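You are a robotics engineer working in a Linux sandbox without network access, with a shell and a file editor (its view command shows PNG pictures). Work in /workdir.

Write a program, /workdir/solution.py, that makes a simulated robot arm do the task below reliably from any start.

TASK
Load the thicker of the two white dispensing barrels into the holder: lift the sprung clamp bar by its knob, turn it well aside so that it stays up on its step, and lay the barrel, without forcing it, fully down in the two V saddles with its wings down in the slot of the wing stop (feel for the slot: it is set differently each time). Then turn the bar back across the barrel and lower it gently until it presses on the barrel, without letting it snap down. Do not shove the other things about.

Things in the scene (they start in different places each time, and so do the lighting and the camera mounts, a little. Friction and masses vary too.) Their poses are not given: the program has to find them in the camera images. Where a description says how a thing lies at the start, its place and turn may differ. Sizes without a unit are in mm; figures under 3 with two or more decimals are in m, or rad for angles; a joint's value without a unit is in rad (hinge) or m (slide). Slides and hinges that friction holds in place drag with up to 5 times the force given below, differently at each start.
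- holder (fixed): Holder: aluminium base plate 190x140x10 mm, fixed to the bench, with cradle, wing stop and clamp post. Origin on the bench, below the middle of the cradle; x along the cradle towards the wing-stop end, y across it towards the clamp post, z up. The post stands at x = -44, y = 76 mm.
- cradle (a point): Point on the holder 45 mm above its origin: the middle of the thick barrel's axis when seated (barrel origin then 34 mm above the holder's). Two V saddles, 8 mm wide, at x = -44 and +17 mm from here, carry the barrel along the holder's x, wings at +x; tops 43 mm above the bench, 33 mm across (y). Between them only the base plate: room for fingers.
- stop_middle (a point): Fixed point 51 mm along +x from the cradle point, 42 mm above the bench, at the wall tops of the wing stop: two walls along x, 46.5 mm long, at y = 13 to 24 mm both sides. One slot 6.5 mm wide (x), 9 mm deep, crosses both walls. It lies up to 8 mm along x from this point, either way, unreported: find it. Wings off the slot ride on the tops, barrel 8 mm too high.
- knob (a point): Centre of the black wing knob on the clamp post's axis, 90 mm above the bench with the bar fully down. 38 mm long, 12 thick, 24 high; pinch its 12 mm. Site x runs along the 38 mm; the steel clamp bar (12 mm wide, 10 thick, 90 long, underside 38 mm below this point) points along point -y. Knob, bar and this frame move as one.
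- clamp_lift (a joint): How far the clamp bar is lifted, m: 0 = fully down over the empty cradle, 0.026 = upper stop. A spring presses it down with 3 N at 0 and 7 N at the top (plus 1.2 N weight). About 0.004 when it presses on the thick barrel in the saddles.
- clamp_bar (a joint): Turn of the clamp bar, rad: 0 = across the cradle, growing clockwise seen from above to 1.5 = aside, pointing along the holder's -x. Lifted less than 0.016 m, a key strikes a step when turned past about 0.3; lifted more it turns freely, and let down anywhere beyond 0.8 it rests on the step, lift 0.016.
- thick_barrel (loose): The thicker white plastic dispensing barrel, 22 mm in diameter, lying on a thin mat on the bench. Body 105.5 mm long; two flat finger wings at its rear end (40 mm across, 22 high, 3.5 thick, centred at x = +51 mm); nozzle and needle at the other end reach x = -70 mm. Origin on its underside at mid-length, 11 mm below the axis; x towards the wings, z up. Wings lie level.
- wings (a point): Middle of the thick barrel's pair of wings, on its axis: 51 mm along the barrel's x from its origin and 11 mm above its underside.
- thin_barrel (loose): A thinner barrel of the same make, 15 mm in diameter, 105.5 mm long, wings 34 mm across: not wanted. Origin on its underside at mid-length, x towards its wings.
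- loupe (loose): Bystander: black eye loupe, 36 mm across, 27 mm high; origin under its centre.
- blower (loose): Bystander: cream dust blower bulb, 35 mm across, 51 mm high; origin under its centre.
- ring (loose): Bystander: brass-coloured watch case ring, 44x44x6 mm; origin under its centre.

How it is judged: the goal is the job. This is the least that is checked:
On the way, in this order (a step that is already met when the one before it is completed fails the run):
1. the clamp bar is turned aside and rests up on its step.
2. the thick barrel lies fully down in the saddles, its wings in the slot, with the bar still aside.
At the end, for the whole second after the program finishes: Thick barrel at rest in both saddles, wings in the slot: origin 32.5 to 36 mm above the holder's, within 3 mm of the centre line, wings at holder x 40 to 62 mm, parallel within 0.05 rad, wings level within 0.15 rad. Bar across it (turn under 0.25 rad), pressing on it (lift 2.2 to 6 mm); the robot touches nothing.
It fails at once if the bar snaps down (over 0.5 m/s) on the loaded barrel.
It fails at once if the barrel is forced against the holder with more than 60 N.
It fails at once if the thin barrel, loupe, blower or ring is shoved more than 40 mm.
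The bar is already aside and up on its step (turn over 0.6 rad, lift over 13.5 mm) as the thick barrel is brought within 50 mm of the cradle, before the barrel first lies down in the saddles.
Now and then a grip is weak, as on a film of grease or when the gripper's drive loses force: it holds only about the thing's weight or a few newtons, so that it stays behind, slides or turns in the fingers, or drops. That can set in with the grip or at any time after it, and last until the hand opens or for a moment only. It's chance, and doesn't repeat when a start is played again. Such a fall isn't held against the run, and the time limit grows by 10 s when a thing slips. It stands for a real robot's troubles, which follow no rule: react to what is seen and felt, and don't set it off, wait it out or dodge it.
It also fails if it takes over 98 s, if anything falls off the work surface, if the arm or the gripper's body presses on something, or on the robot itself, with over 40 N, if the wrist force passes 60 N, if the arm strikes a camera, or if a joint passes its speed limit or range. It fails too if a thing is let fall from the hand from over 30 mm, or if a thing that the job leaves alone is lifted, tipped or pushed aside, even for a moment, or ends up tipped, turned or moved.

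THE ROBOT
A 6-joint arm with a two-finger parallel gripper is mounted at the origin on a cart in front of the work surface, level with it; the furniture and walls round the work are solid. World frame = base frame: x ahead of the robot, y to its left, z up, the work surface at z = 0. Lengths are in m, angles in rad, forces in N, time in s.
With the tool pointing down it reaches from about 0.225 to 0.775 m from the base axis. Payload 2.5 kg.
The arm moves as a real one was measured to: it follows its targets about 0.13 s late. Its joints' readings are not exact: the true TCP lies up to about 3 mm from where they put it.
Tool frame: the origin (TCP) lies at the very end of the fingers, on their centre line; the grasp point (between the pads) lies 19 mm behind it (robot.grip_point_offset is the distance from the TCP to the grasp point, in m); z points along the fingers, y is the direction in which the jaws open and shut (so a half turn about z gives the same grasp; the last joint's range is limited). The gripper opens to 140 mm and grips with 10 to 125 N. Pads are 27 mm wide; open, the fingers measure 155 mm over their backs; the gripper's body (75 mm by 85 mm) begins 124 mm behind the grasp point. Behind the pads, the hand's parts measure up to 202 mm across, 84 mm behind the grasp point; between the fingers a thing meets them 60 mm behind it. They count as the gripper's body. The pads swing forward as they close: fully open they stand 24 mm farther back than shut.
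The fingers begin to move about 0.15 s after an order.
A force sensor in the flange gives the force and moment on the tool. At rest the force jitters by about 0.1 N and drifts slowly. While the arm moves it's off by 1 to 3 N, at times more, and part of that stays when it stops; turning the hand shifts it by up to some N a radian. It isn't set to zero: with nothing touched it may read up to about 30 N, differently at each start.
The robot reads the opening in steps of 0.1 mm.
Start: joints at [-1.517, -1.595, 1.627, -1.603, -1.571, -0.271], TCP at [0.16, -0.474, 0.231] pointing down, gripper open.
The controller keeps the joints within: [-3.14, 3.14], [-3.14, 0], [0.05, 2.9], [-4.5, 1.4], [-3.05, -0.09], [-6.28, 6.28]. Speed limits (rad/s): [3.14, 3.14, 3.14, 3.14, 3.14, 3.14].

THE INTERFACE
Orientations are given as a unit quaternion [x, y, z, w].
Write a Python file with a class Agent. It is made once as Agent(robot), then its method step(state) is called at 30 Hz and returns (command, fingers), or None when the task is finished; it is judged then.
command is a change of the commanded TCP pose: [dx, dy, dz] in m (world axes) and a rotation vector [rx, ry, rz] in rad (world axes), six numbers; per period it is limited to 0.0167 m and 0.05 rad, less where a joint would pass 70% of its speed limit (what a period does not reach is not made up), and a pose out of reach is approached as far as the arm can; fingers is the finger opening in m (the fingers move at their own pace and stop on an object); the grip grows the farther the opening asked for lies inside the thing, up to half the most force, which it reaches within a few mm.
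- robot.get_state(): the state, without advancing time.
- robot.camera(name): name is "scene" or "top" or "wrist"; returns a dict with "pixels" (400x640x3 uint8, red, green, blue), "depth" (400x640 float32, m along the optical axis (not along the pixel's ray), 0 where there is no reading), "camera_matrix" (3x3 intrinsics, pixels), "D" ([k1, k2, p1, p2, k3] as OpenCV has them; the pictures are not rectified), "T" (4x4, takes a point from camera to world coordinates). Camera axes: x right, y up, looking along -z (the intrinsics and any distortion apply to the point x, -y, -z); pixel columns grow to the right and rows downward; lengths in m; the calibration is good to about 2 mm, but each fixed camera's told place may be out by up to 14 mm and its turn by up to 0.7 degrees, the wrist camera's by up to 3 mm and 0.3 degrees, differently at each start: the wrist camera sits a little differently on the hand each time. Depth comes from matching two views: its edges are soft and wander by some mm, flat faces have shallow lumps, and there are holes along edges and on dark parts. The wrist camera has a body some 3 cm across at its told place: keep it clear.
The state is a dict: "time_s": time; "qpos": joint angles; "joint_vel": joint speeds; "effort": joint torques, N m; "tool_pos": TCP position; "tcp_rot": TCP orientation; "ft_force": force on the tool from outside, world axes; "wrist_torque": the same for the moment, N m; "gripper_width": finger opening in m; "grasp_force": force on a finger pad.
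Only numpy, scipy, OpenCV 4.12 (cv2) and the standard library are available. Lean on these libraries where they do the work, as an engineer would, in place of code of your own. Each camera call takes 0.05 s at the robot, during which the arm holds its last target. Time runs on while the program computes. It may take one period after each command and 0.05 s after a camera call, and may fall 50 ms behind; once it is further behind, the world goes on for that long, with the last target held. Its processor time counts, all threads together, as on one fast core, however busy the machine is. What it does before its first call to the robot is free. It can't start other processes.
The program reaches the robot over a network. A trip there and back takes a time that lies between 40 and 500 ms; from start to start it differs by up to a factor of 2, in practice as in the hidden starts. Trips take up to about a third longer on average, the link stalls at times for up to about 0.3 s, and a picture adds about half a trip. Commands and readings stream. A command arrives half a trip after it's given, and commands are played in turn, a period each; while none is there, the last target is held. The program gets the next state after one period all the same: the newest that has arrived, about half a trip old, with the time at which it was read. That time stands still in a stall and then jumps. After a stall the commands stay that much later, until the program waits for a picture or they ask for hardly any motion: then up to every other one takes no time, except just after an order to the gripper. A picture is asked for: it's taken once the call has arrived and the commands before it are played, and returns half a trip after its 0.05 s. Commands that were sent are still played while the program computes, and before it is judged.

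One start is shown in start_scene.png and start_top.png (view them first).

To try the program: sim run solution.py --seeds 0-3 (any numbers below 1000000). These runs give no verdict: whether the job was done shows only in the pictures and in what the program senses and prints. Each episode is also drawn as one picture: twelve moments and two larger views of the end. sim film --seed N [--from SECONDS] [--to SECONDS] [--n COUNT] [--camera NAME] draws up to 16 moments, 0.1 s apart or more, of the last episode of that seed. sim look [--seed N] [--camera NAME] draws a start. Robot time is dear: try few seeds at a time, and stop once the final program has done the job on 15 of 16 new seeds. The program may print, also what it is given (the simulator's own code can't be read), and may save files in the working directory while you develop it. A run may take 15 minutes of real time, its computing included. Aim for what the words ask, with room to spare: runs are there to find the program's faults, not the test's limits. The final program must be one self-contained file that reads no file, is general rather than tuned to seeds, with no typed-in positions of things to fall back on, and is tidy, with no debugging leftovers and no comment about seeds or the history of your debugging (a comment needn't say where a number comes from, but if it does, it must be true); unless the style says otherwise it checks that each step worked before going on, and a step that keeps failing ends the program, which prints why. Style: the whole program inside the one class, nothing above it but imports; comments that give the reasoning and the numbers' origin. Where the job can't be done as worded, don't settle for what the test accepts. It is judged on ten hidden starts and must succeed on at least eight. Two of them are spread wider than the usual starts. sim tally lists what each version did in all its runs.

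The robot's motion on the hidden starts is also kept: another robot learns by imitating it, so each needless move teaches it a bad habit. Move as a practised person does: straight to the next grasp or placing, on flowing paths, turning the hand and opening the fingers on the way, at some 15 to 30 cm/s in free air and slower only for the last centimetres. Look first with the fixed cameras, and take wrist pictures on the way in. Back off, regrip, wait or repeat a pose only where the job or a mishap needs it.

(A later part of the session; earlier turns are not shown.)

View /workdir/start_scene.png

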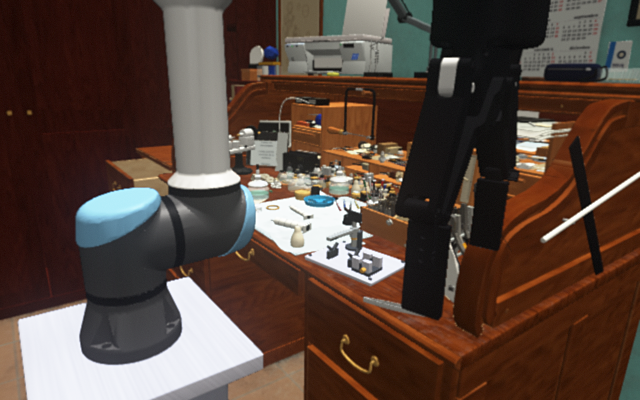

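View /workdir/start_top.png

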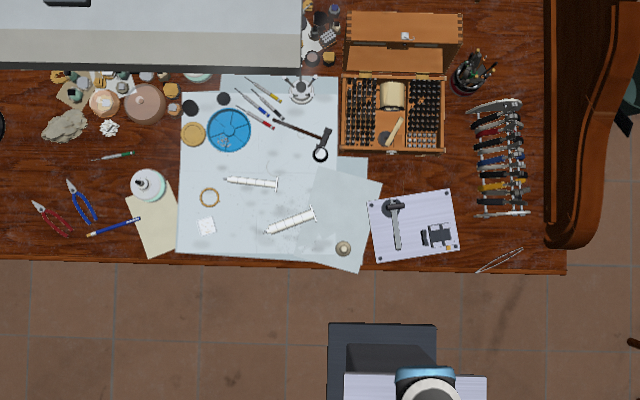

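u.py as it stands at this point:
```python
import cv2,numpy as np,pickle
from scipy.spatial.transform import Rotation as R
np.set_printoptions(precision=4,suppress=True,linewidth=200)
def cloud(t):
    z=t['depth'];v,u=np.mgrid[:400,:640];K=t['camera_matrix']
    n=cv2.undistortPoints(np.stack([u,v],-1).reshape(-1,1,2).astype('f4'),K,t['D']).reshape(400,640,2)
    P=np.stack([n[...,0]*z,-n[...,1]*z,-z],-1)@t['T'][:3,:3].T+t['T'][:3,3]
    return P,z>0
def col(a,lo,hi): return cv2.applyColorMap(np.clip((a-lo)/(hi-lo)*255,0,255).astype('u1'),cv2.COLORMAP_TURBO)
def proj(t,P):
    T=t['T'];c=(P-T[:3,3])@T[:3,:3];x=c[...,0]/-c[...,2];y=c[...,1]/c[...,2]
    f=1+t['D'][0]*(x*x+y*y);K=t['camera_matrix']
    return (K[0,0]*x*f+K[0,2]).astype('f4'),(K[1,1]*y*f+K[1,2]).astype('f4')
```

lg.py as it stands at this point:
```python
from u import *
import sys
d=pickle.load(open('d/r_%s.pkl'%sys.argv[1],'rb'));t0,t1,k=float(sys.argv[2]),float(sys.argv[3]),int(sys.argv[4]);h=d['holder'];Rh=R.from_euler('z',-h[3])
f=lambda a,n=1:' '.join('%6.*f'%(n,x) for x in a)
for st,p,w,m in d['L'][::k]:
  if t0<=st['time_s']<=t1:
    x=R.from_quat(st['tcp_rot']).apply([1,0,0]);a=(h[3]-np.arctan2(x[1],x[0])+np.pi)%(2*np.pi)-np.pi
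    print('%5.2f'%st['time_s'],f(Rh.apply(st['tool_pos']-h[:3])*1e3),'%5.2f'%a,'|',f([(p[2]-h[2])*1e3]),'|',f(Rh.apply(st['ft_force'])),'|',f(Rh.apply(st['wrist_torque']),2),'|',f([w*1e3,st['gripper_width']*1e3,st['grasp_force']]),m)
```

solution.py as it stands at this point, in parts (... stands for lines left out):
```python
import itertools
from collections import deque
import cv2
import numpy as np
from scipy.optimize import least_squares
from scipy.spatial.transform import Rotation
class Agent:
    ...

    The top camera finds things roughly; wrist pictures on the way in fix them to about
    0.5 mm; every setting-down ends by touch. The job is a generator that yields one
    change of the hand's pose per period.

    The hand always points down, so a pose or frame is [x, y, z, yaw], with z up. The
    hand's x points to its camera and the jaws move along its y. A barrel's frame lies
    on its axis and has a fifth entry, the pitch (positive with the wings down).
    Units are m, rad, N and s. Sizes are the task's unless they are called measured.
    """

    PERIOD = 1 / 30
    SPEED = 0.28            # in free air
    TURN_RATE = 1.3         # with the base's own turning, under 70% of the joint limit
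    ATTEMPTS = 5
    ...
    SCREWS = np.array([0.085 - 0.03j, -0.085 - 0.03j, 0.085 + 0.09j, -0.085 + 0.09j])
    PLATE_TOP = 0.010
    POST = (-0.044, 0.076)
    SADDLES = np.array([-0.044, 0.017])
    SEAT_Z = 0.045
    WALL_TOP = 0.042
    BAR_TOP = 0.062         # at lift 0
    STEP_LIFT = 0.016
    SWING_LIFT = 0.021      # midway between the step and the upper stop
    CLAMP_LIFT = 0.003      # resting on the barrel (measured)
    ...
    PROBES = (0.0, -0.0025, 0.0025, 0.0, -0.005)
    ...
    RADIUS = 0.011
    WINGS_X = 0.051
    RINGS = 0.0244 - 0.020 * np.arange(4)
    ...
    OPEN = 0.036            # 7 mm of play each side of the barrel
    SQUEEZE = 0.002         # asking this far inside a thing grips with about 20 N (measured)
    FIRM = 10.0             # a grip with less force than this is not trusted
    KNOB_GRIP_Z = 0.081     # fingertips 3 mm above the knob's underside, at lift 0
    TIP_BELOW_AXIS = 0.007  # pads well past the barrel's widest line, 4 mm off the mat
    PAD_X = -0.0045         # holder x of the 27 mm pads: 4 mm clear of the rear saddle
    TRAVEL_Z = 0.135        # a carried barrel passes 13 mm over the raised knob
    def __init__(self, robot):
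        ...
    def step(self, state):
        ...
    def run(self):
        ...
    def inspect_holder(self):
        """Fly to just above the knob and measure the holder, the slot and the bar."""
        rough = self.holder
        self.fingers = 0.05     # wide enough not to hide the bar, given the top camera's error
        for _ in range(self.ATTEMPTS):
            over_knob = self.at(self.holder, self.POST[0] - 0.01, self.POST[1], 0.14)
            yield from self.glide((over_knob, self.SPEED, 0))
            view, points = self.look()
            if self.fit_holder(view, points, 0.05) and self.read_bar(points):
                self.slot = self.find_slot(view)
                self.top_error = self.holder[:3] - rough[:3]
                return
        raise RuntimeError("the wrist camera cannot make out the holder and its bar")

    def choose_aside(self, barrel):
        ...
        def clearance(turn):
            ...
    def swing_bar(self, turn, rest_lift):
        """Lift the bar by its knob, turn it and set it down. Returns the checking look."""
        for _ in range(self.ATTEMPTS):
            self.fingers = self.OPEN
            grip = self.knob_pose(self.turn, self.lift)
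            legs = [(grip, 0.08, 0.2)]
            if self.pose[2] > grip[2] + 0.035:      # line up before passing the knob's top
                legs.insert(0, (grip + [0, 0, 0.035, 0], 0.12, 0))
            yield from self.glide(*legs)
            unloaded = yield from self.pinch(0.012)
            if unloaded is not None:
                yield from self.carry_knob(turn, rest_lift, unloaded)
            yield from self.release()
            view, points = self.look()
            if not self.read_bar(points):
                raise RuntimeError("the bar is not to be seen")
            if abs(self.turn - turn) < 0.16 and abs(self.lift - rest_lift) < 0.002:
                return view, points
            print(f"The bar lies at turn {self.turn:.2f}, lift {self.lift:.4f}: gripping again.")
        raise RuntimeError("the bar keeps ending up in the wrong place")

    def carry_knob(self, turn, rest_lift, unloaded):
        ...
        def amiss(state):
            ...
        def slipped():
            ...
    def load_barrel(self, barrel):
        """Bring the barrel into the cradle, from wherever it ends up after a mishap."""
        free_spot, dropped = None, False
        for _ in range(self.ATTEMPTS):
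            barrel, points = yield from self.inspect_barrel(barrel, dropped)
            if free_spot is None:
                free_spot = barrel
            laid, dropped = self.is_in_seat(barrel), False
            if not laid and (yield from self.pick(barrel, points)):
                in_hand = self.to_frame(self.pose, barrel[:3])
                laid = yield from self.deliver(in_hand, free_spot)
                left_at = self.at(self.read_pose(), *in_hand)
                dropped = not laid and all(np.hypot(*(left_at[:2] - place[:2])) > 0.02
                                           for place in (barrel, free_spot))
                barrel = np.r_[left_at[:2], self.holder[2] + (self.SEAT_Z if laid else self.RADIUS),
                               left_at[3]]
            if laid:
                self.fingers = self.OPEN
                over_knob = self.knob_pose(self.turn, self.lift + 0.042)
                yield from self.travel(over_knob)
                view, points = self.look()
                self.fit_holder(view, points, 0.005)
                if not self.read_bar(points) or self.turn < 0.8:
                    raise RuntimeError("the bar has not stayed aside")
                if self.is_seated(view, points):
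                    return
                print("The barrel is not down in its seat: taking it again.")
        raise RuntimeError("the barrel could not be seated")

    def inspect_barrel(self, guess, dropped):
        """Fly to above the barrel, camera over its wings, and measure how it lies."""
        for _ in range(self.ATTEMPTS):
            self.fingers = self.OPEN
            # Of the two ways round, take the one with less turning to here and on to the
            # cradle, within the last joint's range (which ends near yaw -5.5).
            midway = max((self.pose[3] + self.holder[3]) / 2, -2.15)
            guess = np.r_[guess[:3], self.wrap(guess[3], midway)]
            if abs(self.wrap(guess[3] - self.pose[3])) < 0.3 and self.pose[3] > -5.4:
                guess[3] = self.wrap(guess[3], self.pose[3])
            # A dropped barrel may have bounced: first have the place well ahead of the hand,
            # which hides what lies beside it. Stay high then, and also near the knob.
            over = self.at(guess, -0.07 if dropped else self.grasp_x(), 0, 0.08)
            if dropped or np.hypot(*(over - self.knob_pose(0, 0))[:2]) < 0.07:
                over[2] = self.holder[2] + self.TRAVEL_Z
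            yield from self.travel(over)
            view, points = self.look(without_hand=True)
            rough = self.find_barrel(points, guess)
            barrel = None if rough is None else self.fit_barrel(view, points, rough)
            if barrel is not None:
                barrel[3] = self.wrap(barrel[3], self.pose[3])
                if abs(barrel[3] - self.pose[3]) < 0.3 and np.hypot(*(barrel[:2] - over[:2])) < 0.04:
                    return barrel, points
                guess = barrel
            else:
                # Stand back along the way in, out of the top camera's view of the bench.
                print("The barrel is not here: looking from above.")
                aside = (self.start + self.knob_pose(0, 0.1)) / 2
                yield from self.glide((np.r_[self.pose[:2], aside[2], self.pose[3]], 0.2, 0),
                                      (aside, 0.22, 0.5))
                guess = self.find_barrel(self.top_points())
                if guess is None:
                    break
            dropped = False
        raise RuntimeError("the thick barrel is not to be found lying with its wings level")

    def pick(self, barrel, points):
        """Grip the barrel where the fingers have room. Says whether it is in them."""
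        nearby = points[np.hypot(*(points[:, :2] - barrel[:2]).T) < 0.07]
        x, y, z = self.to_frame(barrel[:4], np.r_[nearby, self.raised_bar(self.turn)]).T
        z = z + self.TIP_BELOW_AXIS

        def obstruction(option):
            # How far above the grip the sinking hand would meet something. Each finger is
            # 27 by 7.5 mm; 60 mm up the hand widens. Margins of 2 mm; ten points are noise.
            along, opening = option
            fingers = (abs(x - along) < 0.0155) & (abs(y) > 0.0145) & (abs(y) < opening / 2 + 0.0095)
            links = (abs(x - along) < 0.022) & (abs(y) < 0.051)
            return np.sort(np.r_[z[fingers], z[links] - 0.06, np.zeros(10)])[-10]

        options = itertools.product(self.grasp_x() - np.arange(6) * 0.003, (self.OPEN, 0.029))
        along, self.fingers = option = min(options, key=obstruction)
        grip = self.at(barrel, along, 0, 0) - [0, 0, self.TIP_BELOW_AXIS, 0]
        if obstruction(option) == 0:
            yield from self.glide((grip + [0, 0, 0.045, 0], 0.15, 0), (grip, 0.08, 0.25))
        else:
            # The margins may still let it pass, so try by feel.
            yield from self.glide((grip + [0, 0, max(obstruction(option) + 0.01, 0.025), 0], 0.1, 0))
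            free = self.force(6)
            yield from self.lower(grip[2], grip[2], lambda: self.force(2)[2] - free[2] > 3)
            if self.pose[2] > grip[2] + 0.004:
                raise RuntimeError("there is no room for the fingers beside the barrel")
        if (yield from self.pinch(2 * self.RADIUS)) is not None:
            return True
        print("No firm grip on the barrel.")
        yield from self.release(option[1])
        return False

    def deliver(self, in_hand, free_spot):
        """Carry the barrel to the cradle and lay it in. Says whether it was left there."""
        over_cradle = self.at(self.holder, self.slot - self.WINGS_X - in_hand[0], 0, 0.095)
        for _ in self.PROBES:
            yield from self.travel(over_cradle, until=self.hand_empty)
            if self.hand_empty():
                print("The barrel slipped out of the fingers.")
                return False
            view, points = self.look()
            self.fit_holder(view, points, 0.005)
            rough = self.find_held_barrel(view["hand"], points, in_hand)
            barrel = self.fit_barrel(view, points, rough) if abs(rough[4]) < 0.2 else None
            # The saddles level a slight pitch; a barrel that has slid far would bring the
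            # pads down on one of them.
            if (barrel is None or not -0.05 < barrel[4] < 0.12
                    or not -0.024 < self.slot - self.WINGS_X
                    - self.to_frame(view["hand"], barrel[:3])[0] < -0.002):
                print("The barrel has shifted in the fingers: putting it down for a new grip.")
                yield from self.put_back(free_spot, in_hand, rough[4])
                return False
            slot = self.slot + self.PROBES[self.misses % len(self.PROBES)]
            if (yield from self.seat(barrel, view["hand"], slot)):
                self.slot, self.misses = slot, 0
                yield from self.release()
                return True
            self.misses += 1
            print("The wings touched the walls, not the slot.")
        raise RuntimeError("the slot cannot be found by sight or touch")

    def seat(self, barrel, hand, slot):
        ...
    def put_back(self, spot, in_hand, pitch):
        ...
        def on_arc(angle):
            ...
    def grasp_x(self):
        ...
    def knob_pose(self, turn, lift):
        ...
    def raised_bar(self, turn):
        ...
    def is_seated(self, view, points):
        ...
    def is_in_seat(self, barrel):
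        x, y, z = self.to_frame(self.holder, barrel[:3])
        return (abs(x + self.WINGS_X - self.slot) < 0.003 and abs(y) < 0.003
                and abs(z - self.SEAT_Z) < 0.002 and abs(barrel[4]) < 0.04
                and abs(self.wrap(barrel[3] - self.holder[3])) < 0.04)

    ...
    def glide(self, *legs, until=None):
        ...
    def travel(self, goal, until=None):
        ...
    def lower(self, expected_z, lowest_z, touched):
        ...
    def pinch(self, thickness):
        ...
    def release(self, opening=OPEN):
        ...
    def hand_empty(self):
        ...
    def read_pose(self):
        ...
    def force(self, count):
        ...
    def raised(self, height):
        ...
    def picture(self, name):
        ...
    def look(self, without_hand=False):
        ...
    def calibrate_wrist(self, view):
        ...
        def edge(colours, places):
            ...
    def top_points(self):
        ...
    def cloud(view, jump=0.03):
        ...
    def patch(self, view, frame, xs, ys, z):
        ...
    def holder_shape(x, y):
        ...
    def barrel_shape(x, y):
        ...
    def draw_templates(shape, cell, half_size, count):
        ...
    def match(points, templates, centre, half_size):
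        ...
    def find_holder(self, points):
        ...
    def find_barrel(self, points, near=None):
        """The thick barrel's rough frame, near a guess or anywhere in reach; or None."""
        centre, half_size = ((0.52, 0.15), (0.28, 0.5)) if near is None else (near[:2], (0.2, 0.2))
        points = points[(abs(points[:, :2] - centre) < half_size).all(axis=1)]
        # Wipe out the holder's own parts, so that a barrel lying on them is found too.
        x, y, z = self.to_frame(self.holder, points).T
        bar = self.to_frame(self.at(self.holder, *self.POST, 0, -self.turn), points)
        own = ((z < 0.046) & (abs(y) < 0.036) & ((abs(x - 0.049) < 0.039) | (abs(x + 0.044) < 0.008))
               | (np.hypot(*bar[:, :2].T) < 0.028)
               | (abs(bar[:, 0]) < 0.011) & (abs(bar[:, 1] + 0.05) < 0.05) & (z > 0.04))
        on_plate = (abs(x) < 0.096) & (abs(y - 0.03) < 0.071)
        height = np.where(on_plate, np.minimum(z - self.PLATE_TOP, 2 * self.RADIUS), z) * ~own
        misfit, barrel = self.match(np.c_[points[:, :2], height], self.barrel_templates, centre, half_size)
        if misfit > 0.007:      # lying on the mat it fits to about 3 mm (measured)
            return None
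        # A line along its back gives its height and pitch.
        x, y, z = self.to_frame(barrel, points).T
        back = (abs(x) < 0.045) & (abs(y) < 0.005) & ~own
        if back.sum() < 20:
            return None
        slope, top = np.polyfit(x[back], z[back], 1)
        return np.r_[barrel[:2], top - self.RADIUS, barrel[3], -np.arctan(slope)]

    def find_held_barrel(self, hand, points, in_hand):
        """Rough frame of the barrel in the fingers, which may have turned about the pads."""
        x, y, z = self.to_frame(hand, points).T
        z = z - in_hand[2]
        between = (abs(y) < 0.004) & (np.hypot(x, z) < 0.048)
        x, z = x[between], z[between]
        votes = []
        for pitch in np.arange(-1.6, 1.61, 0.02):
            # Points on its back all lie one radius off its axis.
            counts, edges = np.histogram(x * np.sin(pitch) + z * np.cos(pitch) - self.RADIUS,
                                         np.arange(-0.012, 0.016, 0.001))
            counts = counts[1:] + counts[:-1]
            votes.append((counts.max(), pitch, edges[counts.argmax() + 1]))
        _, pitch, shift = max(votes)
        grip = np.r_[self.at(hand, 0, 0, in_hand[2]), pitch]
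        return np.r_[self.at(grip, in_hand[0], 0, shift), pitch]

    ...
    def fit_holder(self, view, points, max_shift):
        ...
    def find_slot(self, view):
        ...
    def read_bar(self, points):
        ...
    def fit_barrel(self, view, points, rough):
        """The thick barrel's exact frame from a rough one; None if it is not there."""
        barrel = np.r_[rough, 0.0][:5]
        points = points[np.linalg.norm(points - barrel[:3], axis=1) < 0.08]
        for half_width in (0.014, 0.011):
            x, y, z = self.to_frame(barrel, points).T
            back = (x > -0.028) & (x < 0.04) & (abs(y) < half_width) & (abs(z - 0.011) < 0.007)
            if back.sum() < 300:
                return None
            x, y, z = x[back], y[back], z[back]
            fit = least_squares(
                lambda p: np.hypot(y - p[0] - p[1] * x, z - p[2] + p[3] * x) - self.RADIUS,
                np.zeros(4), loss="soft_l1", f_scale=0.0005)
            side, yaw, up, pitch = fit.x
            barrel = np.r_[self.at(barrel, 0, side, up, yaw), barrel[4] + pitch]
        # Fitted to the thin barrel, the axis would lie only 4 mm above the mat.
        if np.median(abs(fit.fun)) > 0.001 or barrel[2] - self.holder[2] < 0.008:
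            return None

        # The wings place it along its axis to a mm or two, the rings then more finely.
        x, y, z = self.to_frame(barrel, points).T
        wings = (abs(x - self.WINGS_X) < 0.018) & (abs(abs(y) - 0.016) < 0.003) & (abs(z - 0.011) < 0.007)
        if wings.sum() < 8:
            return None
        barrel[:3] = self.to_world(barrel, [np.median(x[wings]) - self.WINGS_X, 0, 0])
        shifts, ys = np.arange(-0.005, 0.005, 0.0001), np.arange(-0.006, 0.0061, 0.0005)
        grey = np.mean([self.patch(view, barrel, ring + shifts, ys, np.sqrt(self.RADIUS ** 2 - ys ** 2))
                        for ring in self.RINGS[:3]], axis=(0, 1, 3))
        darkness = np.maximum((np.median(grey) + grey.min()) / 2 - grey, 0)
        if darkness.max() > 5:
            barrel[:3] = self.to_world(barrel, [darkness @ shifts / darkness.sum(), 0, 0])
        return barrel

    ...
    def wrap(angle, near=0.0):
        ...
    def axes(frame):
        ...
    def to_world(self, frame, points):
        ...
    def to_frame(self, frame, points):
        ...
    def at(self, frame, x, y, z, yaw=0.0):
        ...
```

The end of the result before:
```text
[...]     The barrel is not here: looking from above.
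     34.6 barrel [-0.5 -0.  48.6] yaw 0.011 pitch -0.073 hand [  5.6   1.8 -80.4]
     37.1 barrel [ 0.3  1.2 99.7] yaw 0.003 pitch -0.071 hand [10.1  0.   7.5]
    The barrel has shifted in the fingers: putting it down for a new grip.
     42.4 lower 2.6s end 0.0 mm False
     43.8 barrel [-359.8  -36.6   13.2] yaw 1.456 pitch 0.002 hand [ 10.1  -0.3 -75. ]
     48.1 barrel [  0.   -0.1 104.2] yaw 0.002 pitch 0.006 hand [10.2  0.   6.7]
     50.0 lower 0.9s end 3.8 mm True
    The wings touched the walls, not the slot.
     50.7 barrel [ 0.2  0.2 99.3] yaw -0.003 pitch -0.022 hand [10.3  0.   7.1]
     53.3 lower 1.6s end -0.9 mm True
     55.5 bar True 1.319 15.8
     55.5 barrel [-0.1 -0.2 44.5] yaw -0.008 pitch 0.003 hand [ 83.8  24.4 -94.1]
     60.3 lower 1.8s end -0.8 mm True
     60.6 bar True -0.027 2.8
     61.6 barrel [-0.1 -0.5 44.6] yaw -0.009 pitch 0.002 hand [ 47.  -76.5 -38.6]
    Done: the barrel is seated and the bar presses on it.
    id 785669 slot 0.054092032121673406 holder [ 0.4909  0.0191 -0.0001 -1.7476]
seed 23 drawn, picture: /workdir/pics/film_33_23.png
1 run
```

```bash
cd /workdir; python3 - <<'E'
from u import *
r=[]
for id,ii in (('407745',(5,6)),('241560',(5,7)),('785669',(6,10))):
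  d=pickle.load(open('d/r_%s.pkl'%id,'rb'))
  print([round(p['t'],1) for p in d['P']])
  r.append(np.hstack([d['P'][i]['v']['pixels'][:,:,::-1] for i in ii]))
cv2.imwrite('m.png',cv2.resize(np.vstack(r),None,fx=1.5,fy=1.5))
E
python3 lg.py 785669 28.5 30.5 3
```

View /workdir/m.png

```text
[0.0, 0.0, 3.7, 8.2, 10.2, 14.1, 17.0, 19.8, 22.9, 25.6, 28.8, 31.5, 34.7, 37.5, 40.7]
[0.0, 0.0, 3.5, 8.4, 11.1, 16.9, 19.3, 22.2, 24.9, 27.8, 30.6, 33.3, 36.1, 38.9, 41.7]
[0.0, 0.0, 3.5, 8.4, 11.8, 16.2, 18.9, 21.6, 25.9, 27.7, 30.4, 32.8, 34.6, 37.1, 43.8, 48.1, 50.7, 55.5, 60.6]
28.50   -5.8   -0.3  112.6 -0.01 |   79.9 |   -1.4   -8.6   -0.5 |   0.02  -0.02   0.04 |   36.0   36.0    0.0 load_barrel/pick/glide
28.60   -5.4   -0.2  100.9 -0.01 |   71.2 |   -1.6   -8.5   -1.0 |   0.01  -0.02   0.04 |   36.0   36.0    0.0 load_barrel/pick/glide
28.71   -5.1   -0.0   88.3 -0.02 |   63.2 |   -0.8   -8.6   -1.6 |   0.02  -0.02   0.04 |   36.0   36.0    0.0 load_barrel/pick/glide
28.81   -4.9   -0.0   78.0 -0.02 |   55.3 |   -1.3   -8.6   -1.1 |   0.02  -0.01   0.02 |   36.0   36.0    0.0 load_barrel/pick/glide
28.91   -4.9    0.0   69.4 -0.02 |   47.4 |   -1.1   -9.0   -0.4 |   0.03  -0.01   0.04 |   36.0   36.0    0.0 load_barrel/pick/glide
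29.00   -4.9    0.1   62.0 -0.02 |   41.5 |   -2.0   -8.5   -0.7 |   0.02  -0.01   0.04 |   36.0   36.0    0.0 load_barrel/pick/glide
29.11   -4.9    0.1   53.3 -0.02 |   40.7 |   -2.0   -8.2   -0.7 |   0.03  -0.00   0.04 |   20.0   36.0    0.0 load_barrel/pick/pinch
29.20   -4.9   -0.0   46.5 -0.02 |   40.7 |   -1.6   -8.6   -1.1 |   0.03   0.00   0.02 |   20.0   36.0    0.0 load_barrel/pick/pinch
29.30   -4.9   -0.1   42.3 -0.02 |   40.7 |   -2.0   -8.4   -0.3 |   0.04  -0.01   0.04 |   20.0   36.0    0.0 load_barrel/pick/pinch
29.41   -4.9   -0.1   41.0 -0.02 |   40.7 |   -1.6   -8.7   -0.4 |   0.04  -0.01   0.05 |   20.0   30.1    0.0 load_barrel/pick/pinch
29.50   -4.9    0.1   40.9 -0.02 |   41.0 |   -1.7   -9.1    2.2 |  -0.22   0.01   0.04 |   20.0   20.7   17.9 load_barrel/deliver/travel/glide
29.60   -4.9    0.1   40.9 -0.02 |   44.3 |   -1.6   -9.2    2.3 |  -0.27   0.02   0.03 |   20.0   20.7   18.0 load_barrel/deliver/travel/glide
29.71   -4.9    0.1   40.9 -0.02 |   53.9 |   -1.6   -8.2    0.0 |   0.06   0.01   0.03 |   20.0   20.7   17.9 load_barrel/deliver/travel/glide
29.81   -4.9   -0.1   42.1 -0.02 |   67.9 |   -1.6   -7.8   -1.6 |   0.13  -0.01   0.04 |   20.0   21.8    2.9 load_barrel/deliver/travel/glide
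29.91   -4.8   -0.2   47.4 -0.02 |   81.9 |   -1.2   -9.0   -2.0 |   0.09  -0.01   0.03 |   20.0   21.8    2.3 load_barrel/deliver/travel/glide
30.01   -4.8   -0.1   58.0 -0.01 |   85.9 |   -0.8   -8.0   -1.3 |   0.02   0.01   0.02 |   36.0   20.1    0.0 load_barrel/inspect_barrel/travel/glide
30.10   -4.7    0.1   70.4 -0.01 |   87.2 |   -1.4   -8.4   -0.9 |   0.02   0.00   0.03 |   36.0   20.1    0.0 load_barrel/inspect_barrel/travel/glide
30.20   -4.6    0.4   81.5 -0.01 |   89.5 |   -1.5   -9.0    0.2 |   0.03   0.01   0.02 |   36.0   20.1    0.0 load_barrel/inspect_barrel/travel/glide
30.30   -4.6    0.2   85.4 -0.01 |   90.9 |   -1.9   -8.1   -1.1 |  -0.01   0.00   0.02 |   36.0   31.9    0.0 load_barrel/inspect_barrel/travel/glide
30.40   -4.7   -0.0   87.6 -0.01 |   91.1 |   -1.6   -8.5   -0.9 |  -0.00  -0.00   0.02 |   36.0   36.0    0.0 load_barrel/inspect_barrel/glide
```

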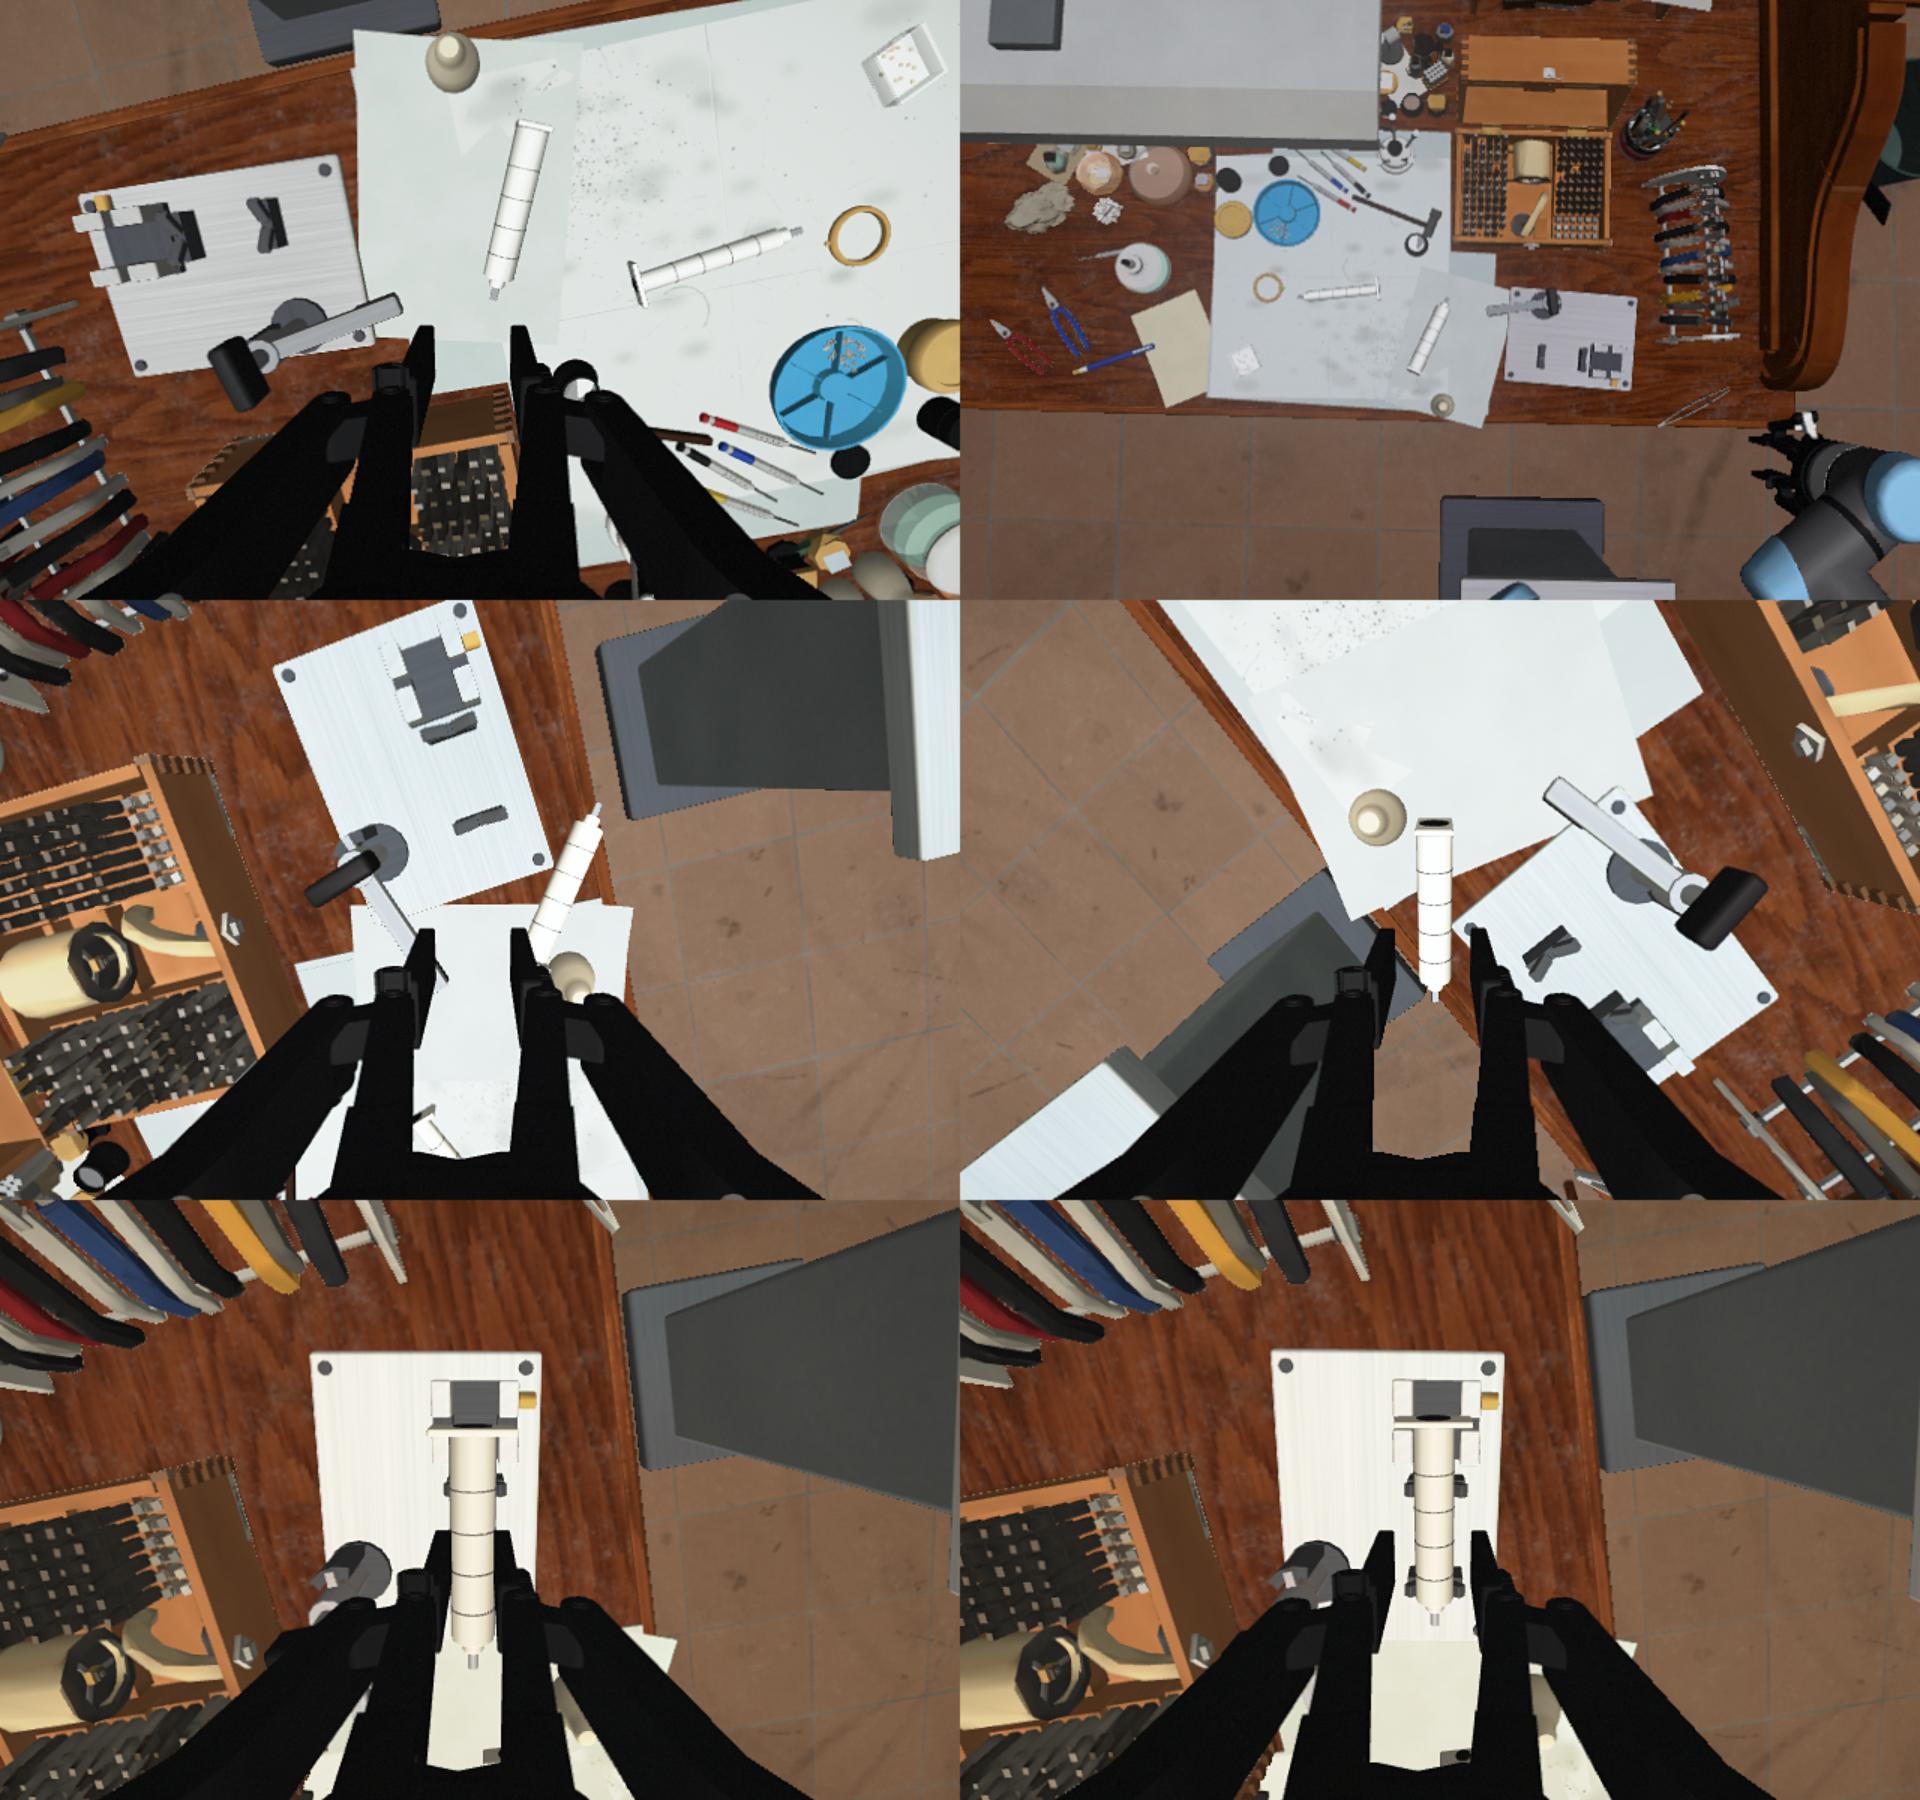

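```bash
cd /workdir; python3 - <<'E'
s=open('solution.py').read()
def rep(a,b):
    global s
    assert s.count(a)==1,a
    s=s.replace(a,b)
def between(a,b,new):
    global s
    i=s.index(a);j=s.index(b,i);s=s[:i]+new+s[j:]
rep('''on its axis and has a fifth entry, the pitch (positive with the wings down).''','''on its axis and may go on with its pitch (positive with the wings down) and its roll.''')
between("        # The wings place it","        shifts, ys =",'''        # The wings are what stands proud of the body at one of its ends.
        x, y, z = self.to_frame(barrel, points).T
        proud = (abs(np.hypot(y, z) - 0.0185) < 0.005) & (z > 0.003)
        wings, other_end = (proud & (abs(x - end) < 0.016) for end in (self.WINGS_X, -0.058))
        if wings.sum() < 8 and other_end.sum() > 20:
            wings, x = other_end, -x
            barrel[3:] = barrel[3] + np.pi, -barrel[4]
        if wings.sum() < 8:
            return None
        # Their roll is the one at which a 40 by 22 mm plate, less 1 mm of blur, covers them best.
        rolls = np.linspace(-np.pi / 2, np.pi / 2, 79)
        plate = np.outer(np.exp(-1j * rolls), y[wings] + 1j * z[wings])
        outside = np.maximum(abs(plate.real) - 0.019, abs(plate.imag) - 0.010).clip(0)
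        barrel = np.r_[barrel, abs(rolls[outside.sum(axis=1).argmin()])]

        # They place the barrel along its axis to a mm or two, the rings then more finely.
        barrel[:3] = self.to_world(barrel, [np.median(x[wings]) - self.WINGS_X, 0, 0])
''')
between("        misfit, barrel = self.match(np.c_","    def find_held_barrel",'''        for _ in range(2):
            misfit, barrel = self.match(np.c_[points[:, :2], height], self.barrel_templates,
                                        centre, half_size)
            x, y, z = self.to_frame(barrel, points).T
            back = (abs(x) < 0.045) & (abs(y) < 0.005) & ~own
            if misfit > 0.008 or back.sum() < 20:   # flat on the mat it fits to 3 mm (measured)
                break
            # A line along its back gives its height and pitch.
            slope, top = np.polyfit(x[back], z[back], 1)
            if top - self.holder[2] > 0.0175:
                return np.r_[barrel[:2], top - self.RADIUS, barrel[3], -np.arctan(slope)]
            height[(abs(x) < 0.07) & (abs(y) < 0.012)] = 0     # that was the thin one
        return None

''')
rep('''                self.slot, self.misses = slot, 0
''','')
rep('''        return (abs(x + self.WINGS_X - self.slot) < 0.003 and abs(y) < 0.003
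                and abs(z - self.SEAT_Z) < 0.002 and abs(barrel[4]) < 0.04
''','''        # Between the walls' ends, it can lie this low and level only with its wings in the slot.
        return (abs(x + self.WINGS_X - self.slot) < 0.007 and abs(y) < 0.003
                and abs(z - self.SEAT_Z) < 0.002 and abs(barrel[4]) < 0.04 and barrel[5] < 0.3
''')
rep('''if (barrel is None or not -0.05 < barrel[4] < 0.12
''','''if (barrel is None or not -0.05 < barrel[4] < 0.12 or barrel[5] > 0.2
''')
rep('''            if not laid and (yield from self.pick(barrel, points)):
''','''            if barrel[5] > 1.2 and barrel[2] - self.holder[2] < 0.022:
                barrel = yield from self.tip_flat(barrel, points)
            elif not laid and (yield from self.pick(barrel, points)):
''')
rep("    def pick(self",'''    def tip_flat(self, barrel, points):
        """Nudge over a barrel that has fallen with its wings on end. Returns where it goes."""
        print("The barrel lies with its wings on end: tipping it flat.")
        wings = np.r_[self.to_world(barrel, [self.WINGS_X, 0, 0]), barrel[3]]
        x, y, z = self.to_frame(wings, points).T

        def clutter(side):
            # Where it will come down, and where the fingers start on the other side.
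            landing = (abs(x + 0.05) < 0.065) & (abs(y * side - 0.038) < 0.022) & (z > -0.015)
            start = (abs(x - 0.008) < 0.016) & (abs(y * side + 0.025) < 0.01) & (z > 0.01)
            return landing.sum() + 10 * start.sum()

        side = min((-1, 1), key=clutter)
        # The shut fingers, 15 mm thick, push on the 9 mm of wing above the body. The plate
        # passes its balance after 18 mm and then rolls on to 31 mm from where it stood.
        self.fingers = 0.0
        start = self.at(wings, 0.008, -side * 0.024, 0.013)
        yield from self.glide((start + [0, 0, 0.025, 0], 0.15, 0), (start, 0.06, 0.1))
        free = self.force(6)
        yield from self.glide((self.at(wings, 0.008, side * 0.008, 0.013), 0.035, 0),
                              until=lambda: np.linalg.norm(self.force(2) - free) > 6)
        yield from self.glide((self.raised(0.03), 0.15, 0))
        return self.at(barrel[:4], 0, side * 0.018, -0.004)

    def pick(self''')
rep('"the thick barrel is not to be found lying with its wings level"','"the thick barrel is not to be found"')
rep('''        for _ in range(self.ATTEMPTS):
            self.fingers = self.OPEN
            # Of the two''','''        stood_back = False
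        for _ in range(self.ATTEMPTS):
            self.fingers = self.OPEN
            # Of the two''')
rep('''            else:
                # Stand back along''','''            elif stood_back:
                break
            else:
                # Stand back along''')
rep('''                guess = self.find_barrel(self.top_points())
''','''                guess, stood_back = self.find_barrel(self.top_points()), True
''')
open('solution.py','w').write(s)
E
cat > t9.py <<'E'
from u import *
import glob,sys
from solution import Agent
class Rb:
    def __init__(s,d): s.d=d
    def get_state(s): return s.d['L'][0][0]
    def camera(s,n): return s.v
for id in sys.argv[1:]:
    d=pickle.load(open('d/r_%s.pkl'%id,'rb'));rb=Rb(d);A=Agent(rb);A.holder=d['holder'];A.turn=1.33 if id!='214140' else .97;A.hand_in_camera=np.ones((4,2))
    for i,p in enumerate(d['P']):
        if i<4: continue
        v=p['v'];rb.v=v
        if v['T'][2,3]>1: print(id,i,'top',A.find_barrel(A.top_points()));continue
        st=[l for l in d['L'] if l[0]['time_s']==p['t']][0][0]
        P=A.cloud(v)
        if st['grasp_force']>0: r=A.find_held_barrel(v['hand'],P,np.array([.006,0,.007]))
        else: r=A.find_barrel(P,p['pose'])
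        b=None if r is None else A.fit_barrel(v,P,r)
        print(id,i,round(p['t'],1),st['grasp_force']>0,r,b)
E
python3 t9.py 407745 241560 785669 655252 81246 214140 298554
```

```text
407745 4 10.2 False [0.511  0.2794 0.012  2.1991 0.0043] [0.511  0.281  0.0124 2.164  0.0011 0.0403]
407745 5 14.1 False [ 0.502   0.2173  0.0165  2.7227 -0.0866] [ 0.5006  0.2179  0.0169  2.7438 -0.0876  1.5708]
407745 6 top [ 0.51    0.232   0.0158  2.8274 -0.0845]
407745 7 19.8 False [ 0.5021  0.2181  0.0164  2.7227 -0.0902] [ 0.501   0.2183  0.0168  2.7445 -0.0882  1.5305]
407745 8 top [ 0.513   0.232   0.0151  2.7227 -0.0959]
407745 9 25.6 False [ 0.5017  0.2171  0.0165  2.7227 -0.0886] [ 0.501   0.2182  0.0169  2.7402 -0.0897  1.5708]
407745 10 top [ 0.516   0.229   0.0137  2.7227 -0.0729]
407745 11 31.5 False [ 0.5017  0.2171  0.0164  2.7227 -0.0912] [ 0.501   0.2181  0.0168  2.7405 -0.0896  1.5305]
407745 12 top [ 0.513   0.232   0.0148  2.8274 -0.1063]
407745 13 37.5 False [ 0.5021  0.2181  0.0164  2.7227 -0.0884] [ 0.5011  0.2182  0.0168  2.7391 -0.0908  1.5305]
407745 14 top [ 0.516   0.229   0.0144  2.7227 -0.0618]
241560 4 11.1 False [0.4445 0.3556 0.0118 1.4661 0.0014] [0.4441 0.3559 0.0122 1.4334 0.0004 0.    ]
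241560 5 16.9 False [ 0.4239  0.1125  0.0152  0.9425 -0.1077] [ 0.4229  0.1115  0.0155  0.9428 -0.1092  0.2014]
241560 6 top [ 0.42    0.106   0.0127  0.9425 -0.0919]
241560 7 22.2 False [ 0.4249  0.1131  0.0152  0.9425 -0.1134] [ 0.4229  0.1128  0.0154  0.9383 -0.1159  0.8458]
241560 8 top [ 0.42    0.109   0.0145  0.8378 -0.1737]
241560 9 27.8 False [ 0.4246  0.1133  0.0152  0.9425 -0.1143] [ 0.4231  0.1126  0.0153  0.9458 -0.1162  0.8861]
241560 10 top [ 0.42    0.106   0.0127  0.9425 -0.1171]
241560 11 33.3 False [ 0.4249  0.1131  0.0153  0.9425 -0.1135] [ 0.423   0.1127  0.0154  0.944  -0.1145  0.9264]
241560 12 top [ 0.42    0.109   0.0141  0.8378 -0.1201]
241560 13 38.9 False [ 0.4246  0.1133  0.0153  0.9425 -0.1157] [ 0.4231  0.1126  0.0154  0.9502 -0.1166  0.8458]
241560 14 top [ 0.42    0.109   0.0134  0.8378 -0.1406]
785669 4 11.8 False [ 0.516   0.3758  0.0124 -0.3142 -0.001 ] [ 0.5159  0.3747  0.0129 -0.2828  0.0054  0.0403]
785669 5 16.2 True [ 0.49    0.018   0.1021 -1.7465  0.06  ] [ 0.4897  0.0161  0.1018 -1.7484  0.0575  0.    ]
785669 6 18.9 True [ 0.4904  0.0178  0.0881 -1.7469  0.    ] [ 0.4899  0.0154  0.0882 -1.7512  0.0097  0.0403]
785669 7 21.6 True [ 0.4903  0.0175  0.0885 -1.7468 -0.04  ] [ 0.4899  0.0153  0.0884 -1.7522 -0.0404  0.0403]
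785669 8 25.9 False [ 0.4896  0.0084  0.0483 -1.6755 -0.0777] [ 0.4908  0.0135  0.0483 -1.7308 -0.078   0.0403]
785669 9 27.7 False [ 0.4893  0.0142  0.048  -1.6755 -0.0794] [ 0.4903  0.0139  0.0484 -1.7265 -0.0745  0.0403]
785669 10 30.4 False [ 0.4896  0.0188  0.0476 -1.7802 -0.0686] None
785669 11 top [ 0.489   0.001   0.0463 -1.7802 -0.0339]
785669 12 34.6 False [ 0.4921  0.0179  0.0476 -1.6755 -0.0655] [ 0.49    0.014   0.0484 -1.7348 -0.0727  0.    ]
785669 13 37.1 True [ 0.4909  0.0175  0.0985 -1.7465 -0.08  ] [ 0.4902  0.0135  0.0994 -1.7431 -0.071   0.    ]
785669 14 43.8 False [ 0.5163  0.3755  0.0125 -0.3142 -0.0039] [ 0.5161  0.3746  0.0129 -0.2909  0.0024  0.    ]
785669 15 48.1 True [ 0.4896  0.0181  0.1033 -1.7466  0.    ] [ 0.4889  0.0139  0.104  -1.7429  0.0049  0.    ]
785669 16 50.7 True [ 0.49    0.018   0.099  -1.7471 -0.02  ] [ 0.4893  0.0137  0.099  -1.75   -0.0232  0.    ]
785669 17 55.5 False [ 0.4897  0.0144  0.044  -1.7802  0.003 ] [ 0.4902  0.0161  0.0444 -1.7548  0.0028  0.    ]
785669 18 60.6 False [ 0.4875  0.026   0.0455  1.4661 -0.0772] [ 0.4894  0.0137  0.0445  1.3944 -0.0134  1.5305]
655252 4 10.4 False None None
655252 5 15.7 True [ 0.4548  0.029   0.104  -1.4584  0.    ] [ 0.4552  0.0251  0.1046 -1.4582  0.0025  0.    ]
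655252 6 20.4 False [ 0.4566  0.0242  0.0446 -1.4661 -0.0017] [ 0.455   0.0258  0.045  -1.4576  0.0007  0.    ]
655252 7 25.4 False [ 0.4515  0.0354  0.0455  1.6755 -0.0789] [ 0.4553  0.024   0.0447  1.6846 -0.0106  1.5708]
81246 4 10.3 False None None
81246 5 15.0 True [ 0.4987 -0.0024  0.1035 -1.6269  0.    ] [ 0.4989  0.0036  0.1042 -1.6249 -0.0002  0.    ]
81246 6 19.8 False [ 0.4994  0.0009  0.0443 -1.6755 -0.01  ] [ 0.4986  0.0035  0.0448 -1.626  -0.0055  0.    ]
81246 7 25.4 False [ 0.4963  0.0061  0.0453 -1.5708  0.0694] [ 0.499   0.0037  0.0443 -1.6269 -0.0003  0.0403]
214140 4 9.5 False None None
214140 5 18.0 True [ 0.4588  0.083   0.1036 -1.7358  0.    ] [ 0.4589  0.0829  0.1038 -1.7327  0.0012  0.    ]
214140 6 22.3 False [ 0.4598  0.0829  0.0432 -1.6755  0.0069] [ 0.4584  0.0828  0.0438 -1.734   0.0011  0.0403]
214140 7 27.4 False [ 0.4569  0.0851  0.0448 -1.6755  0.0759] [ 0.4586  0.083   0.0437 -1.7356  0.0015  0.0403]
298554 4 10.0 False None None
298554 5 15.2 True [ 0.461  -0.0049  0.1037 -1.4234  0.    ] [ 0.4613 -0.0066  0.1039 -1.4183  0.0009  0.0403]
298554 6 19.6 False [ 0.461  -0.0103  0.0432 -1.4661  0.0012] [ 0.461  -0.0071  0.0436 -1.422  -0.0008  0.    ]
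298554 7 25.1 False [ 0.4552  0.0044  0.0446  1.7802 -0.0717] [ 0.4611 -0.0073  0.0437  1.753  -0.0597  1.45  ]
```

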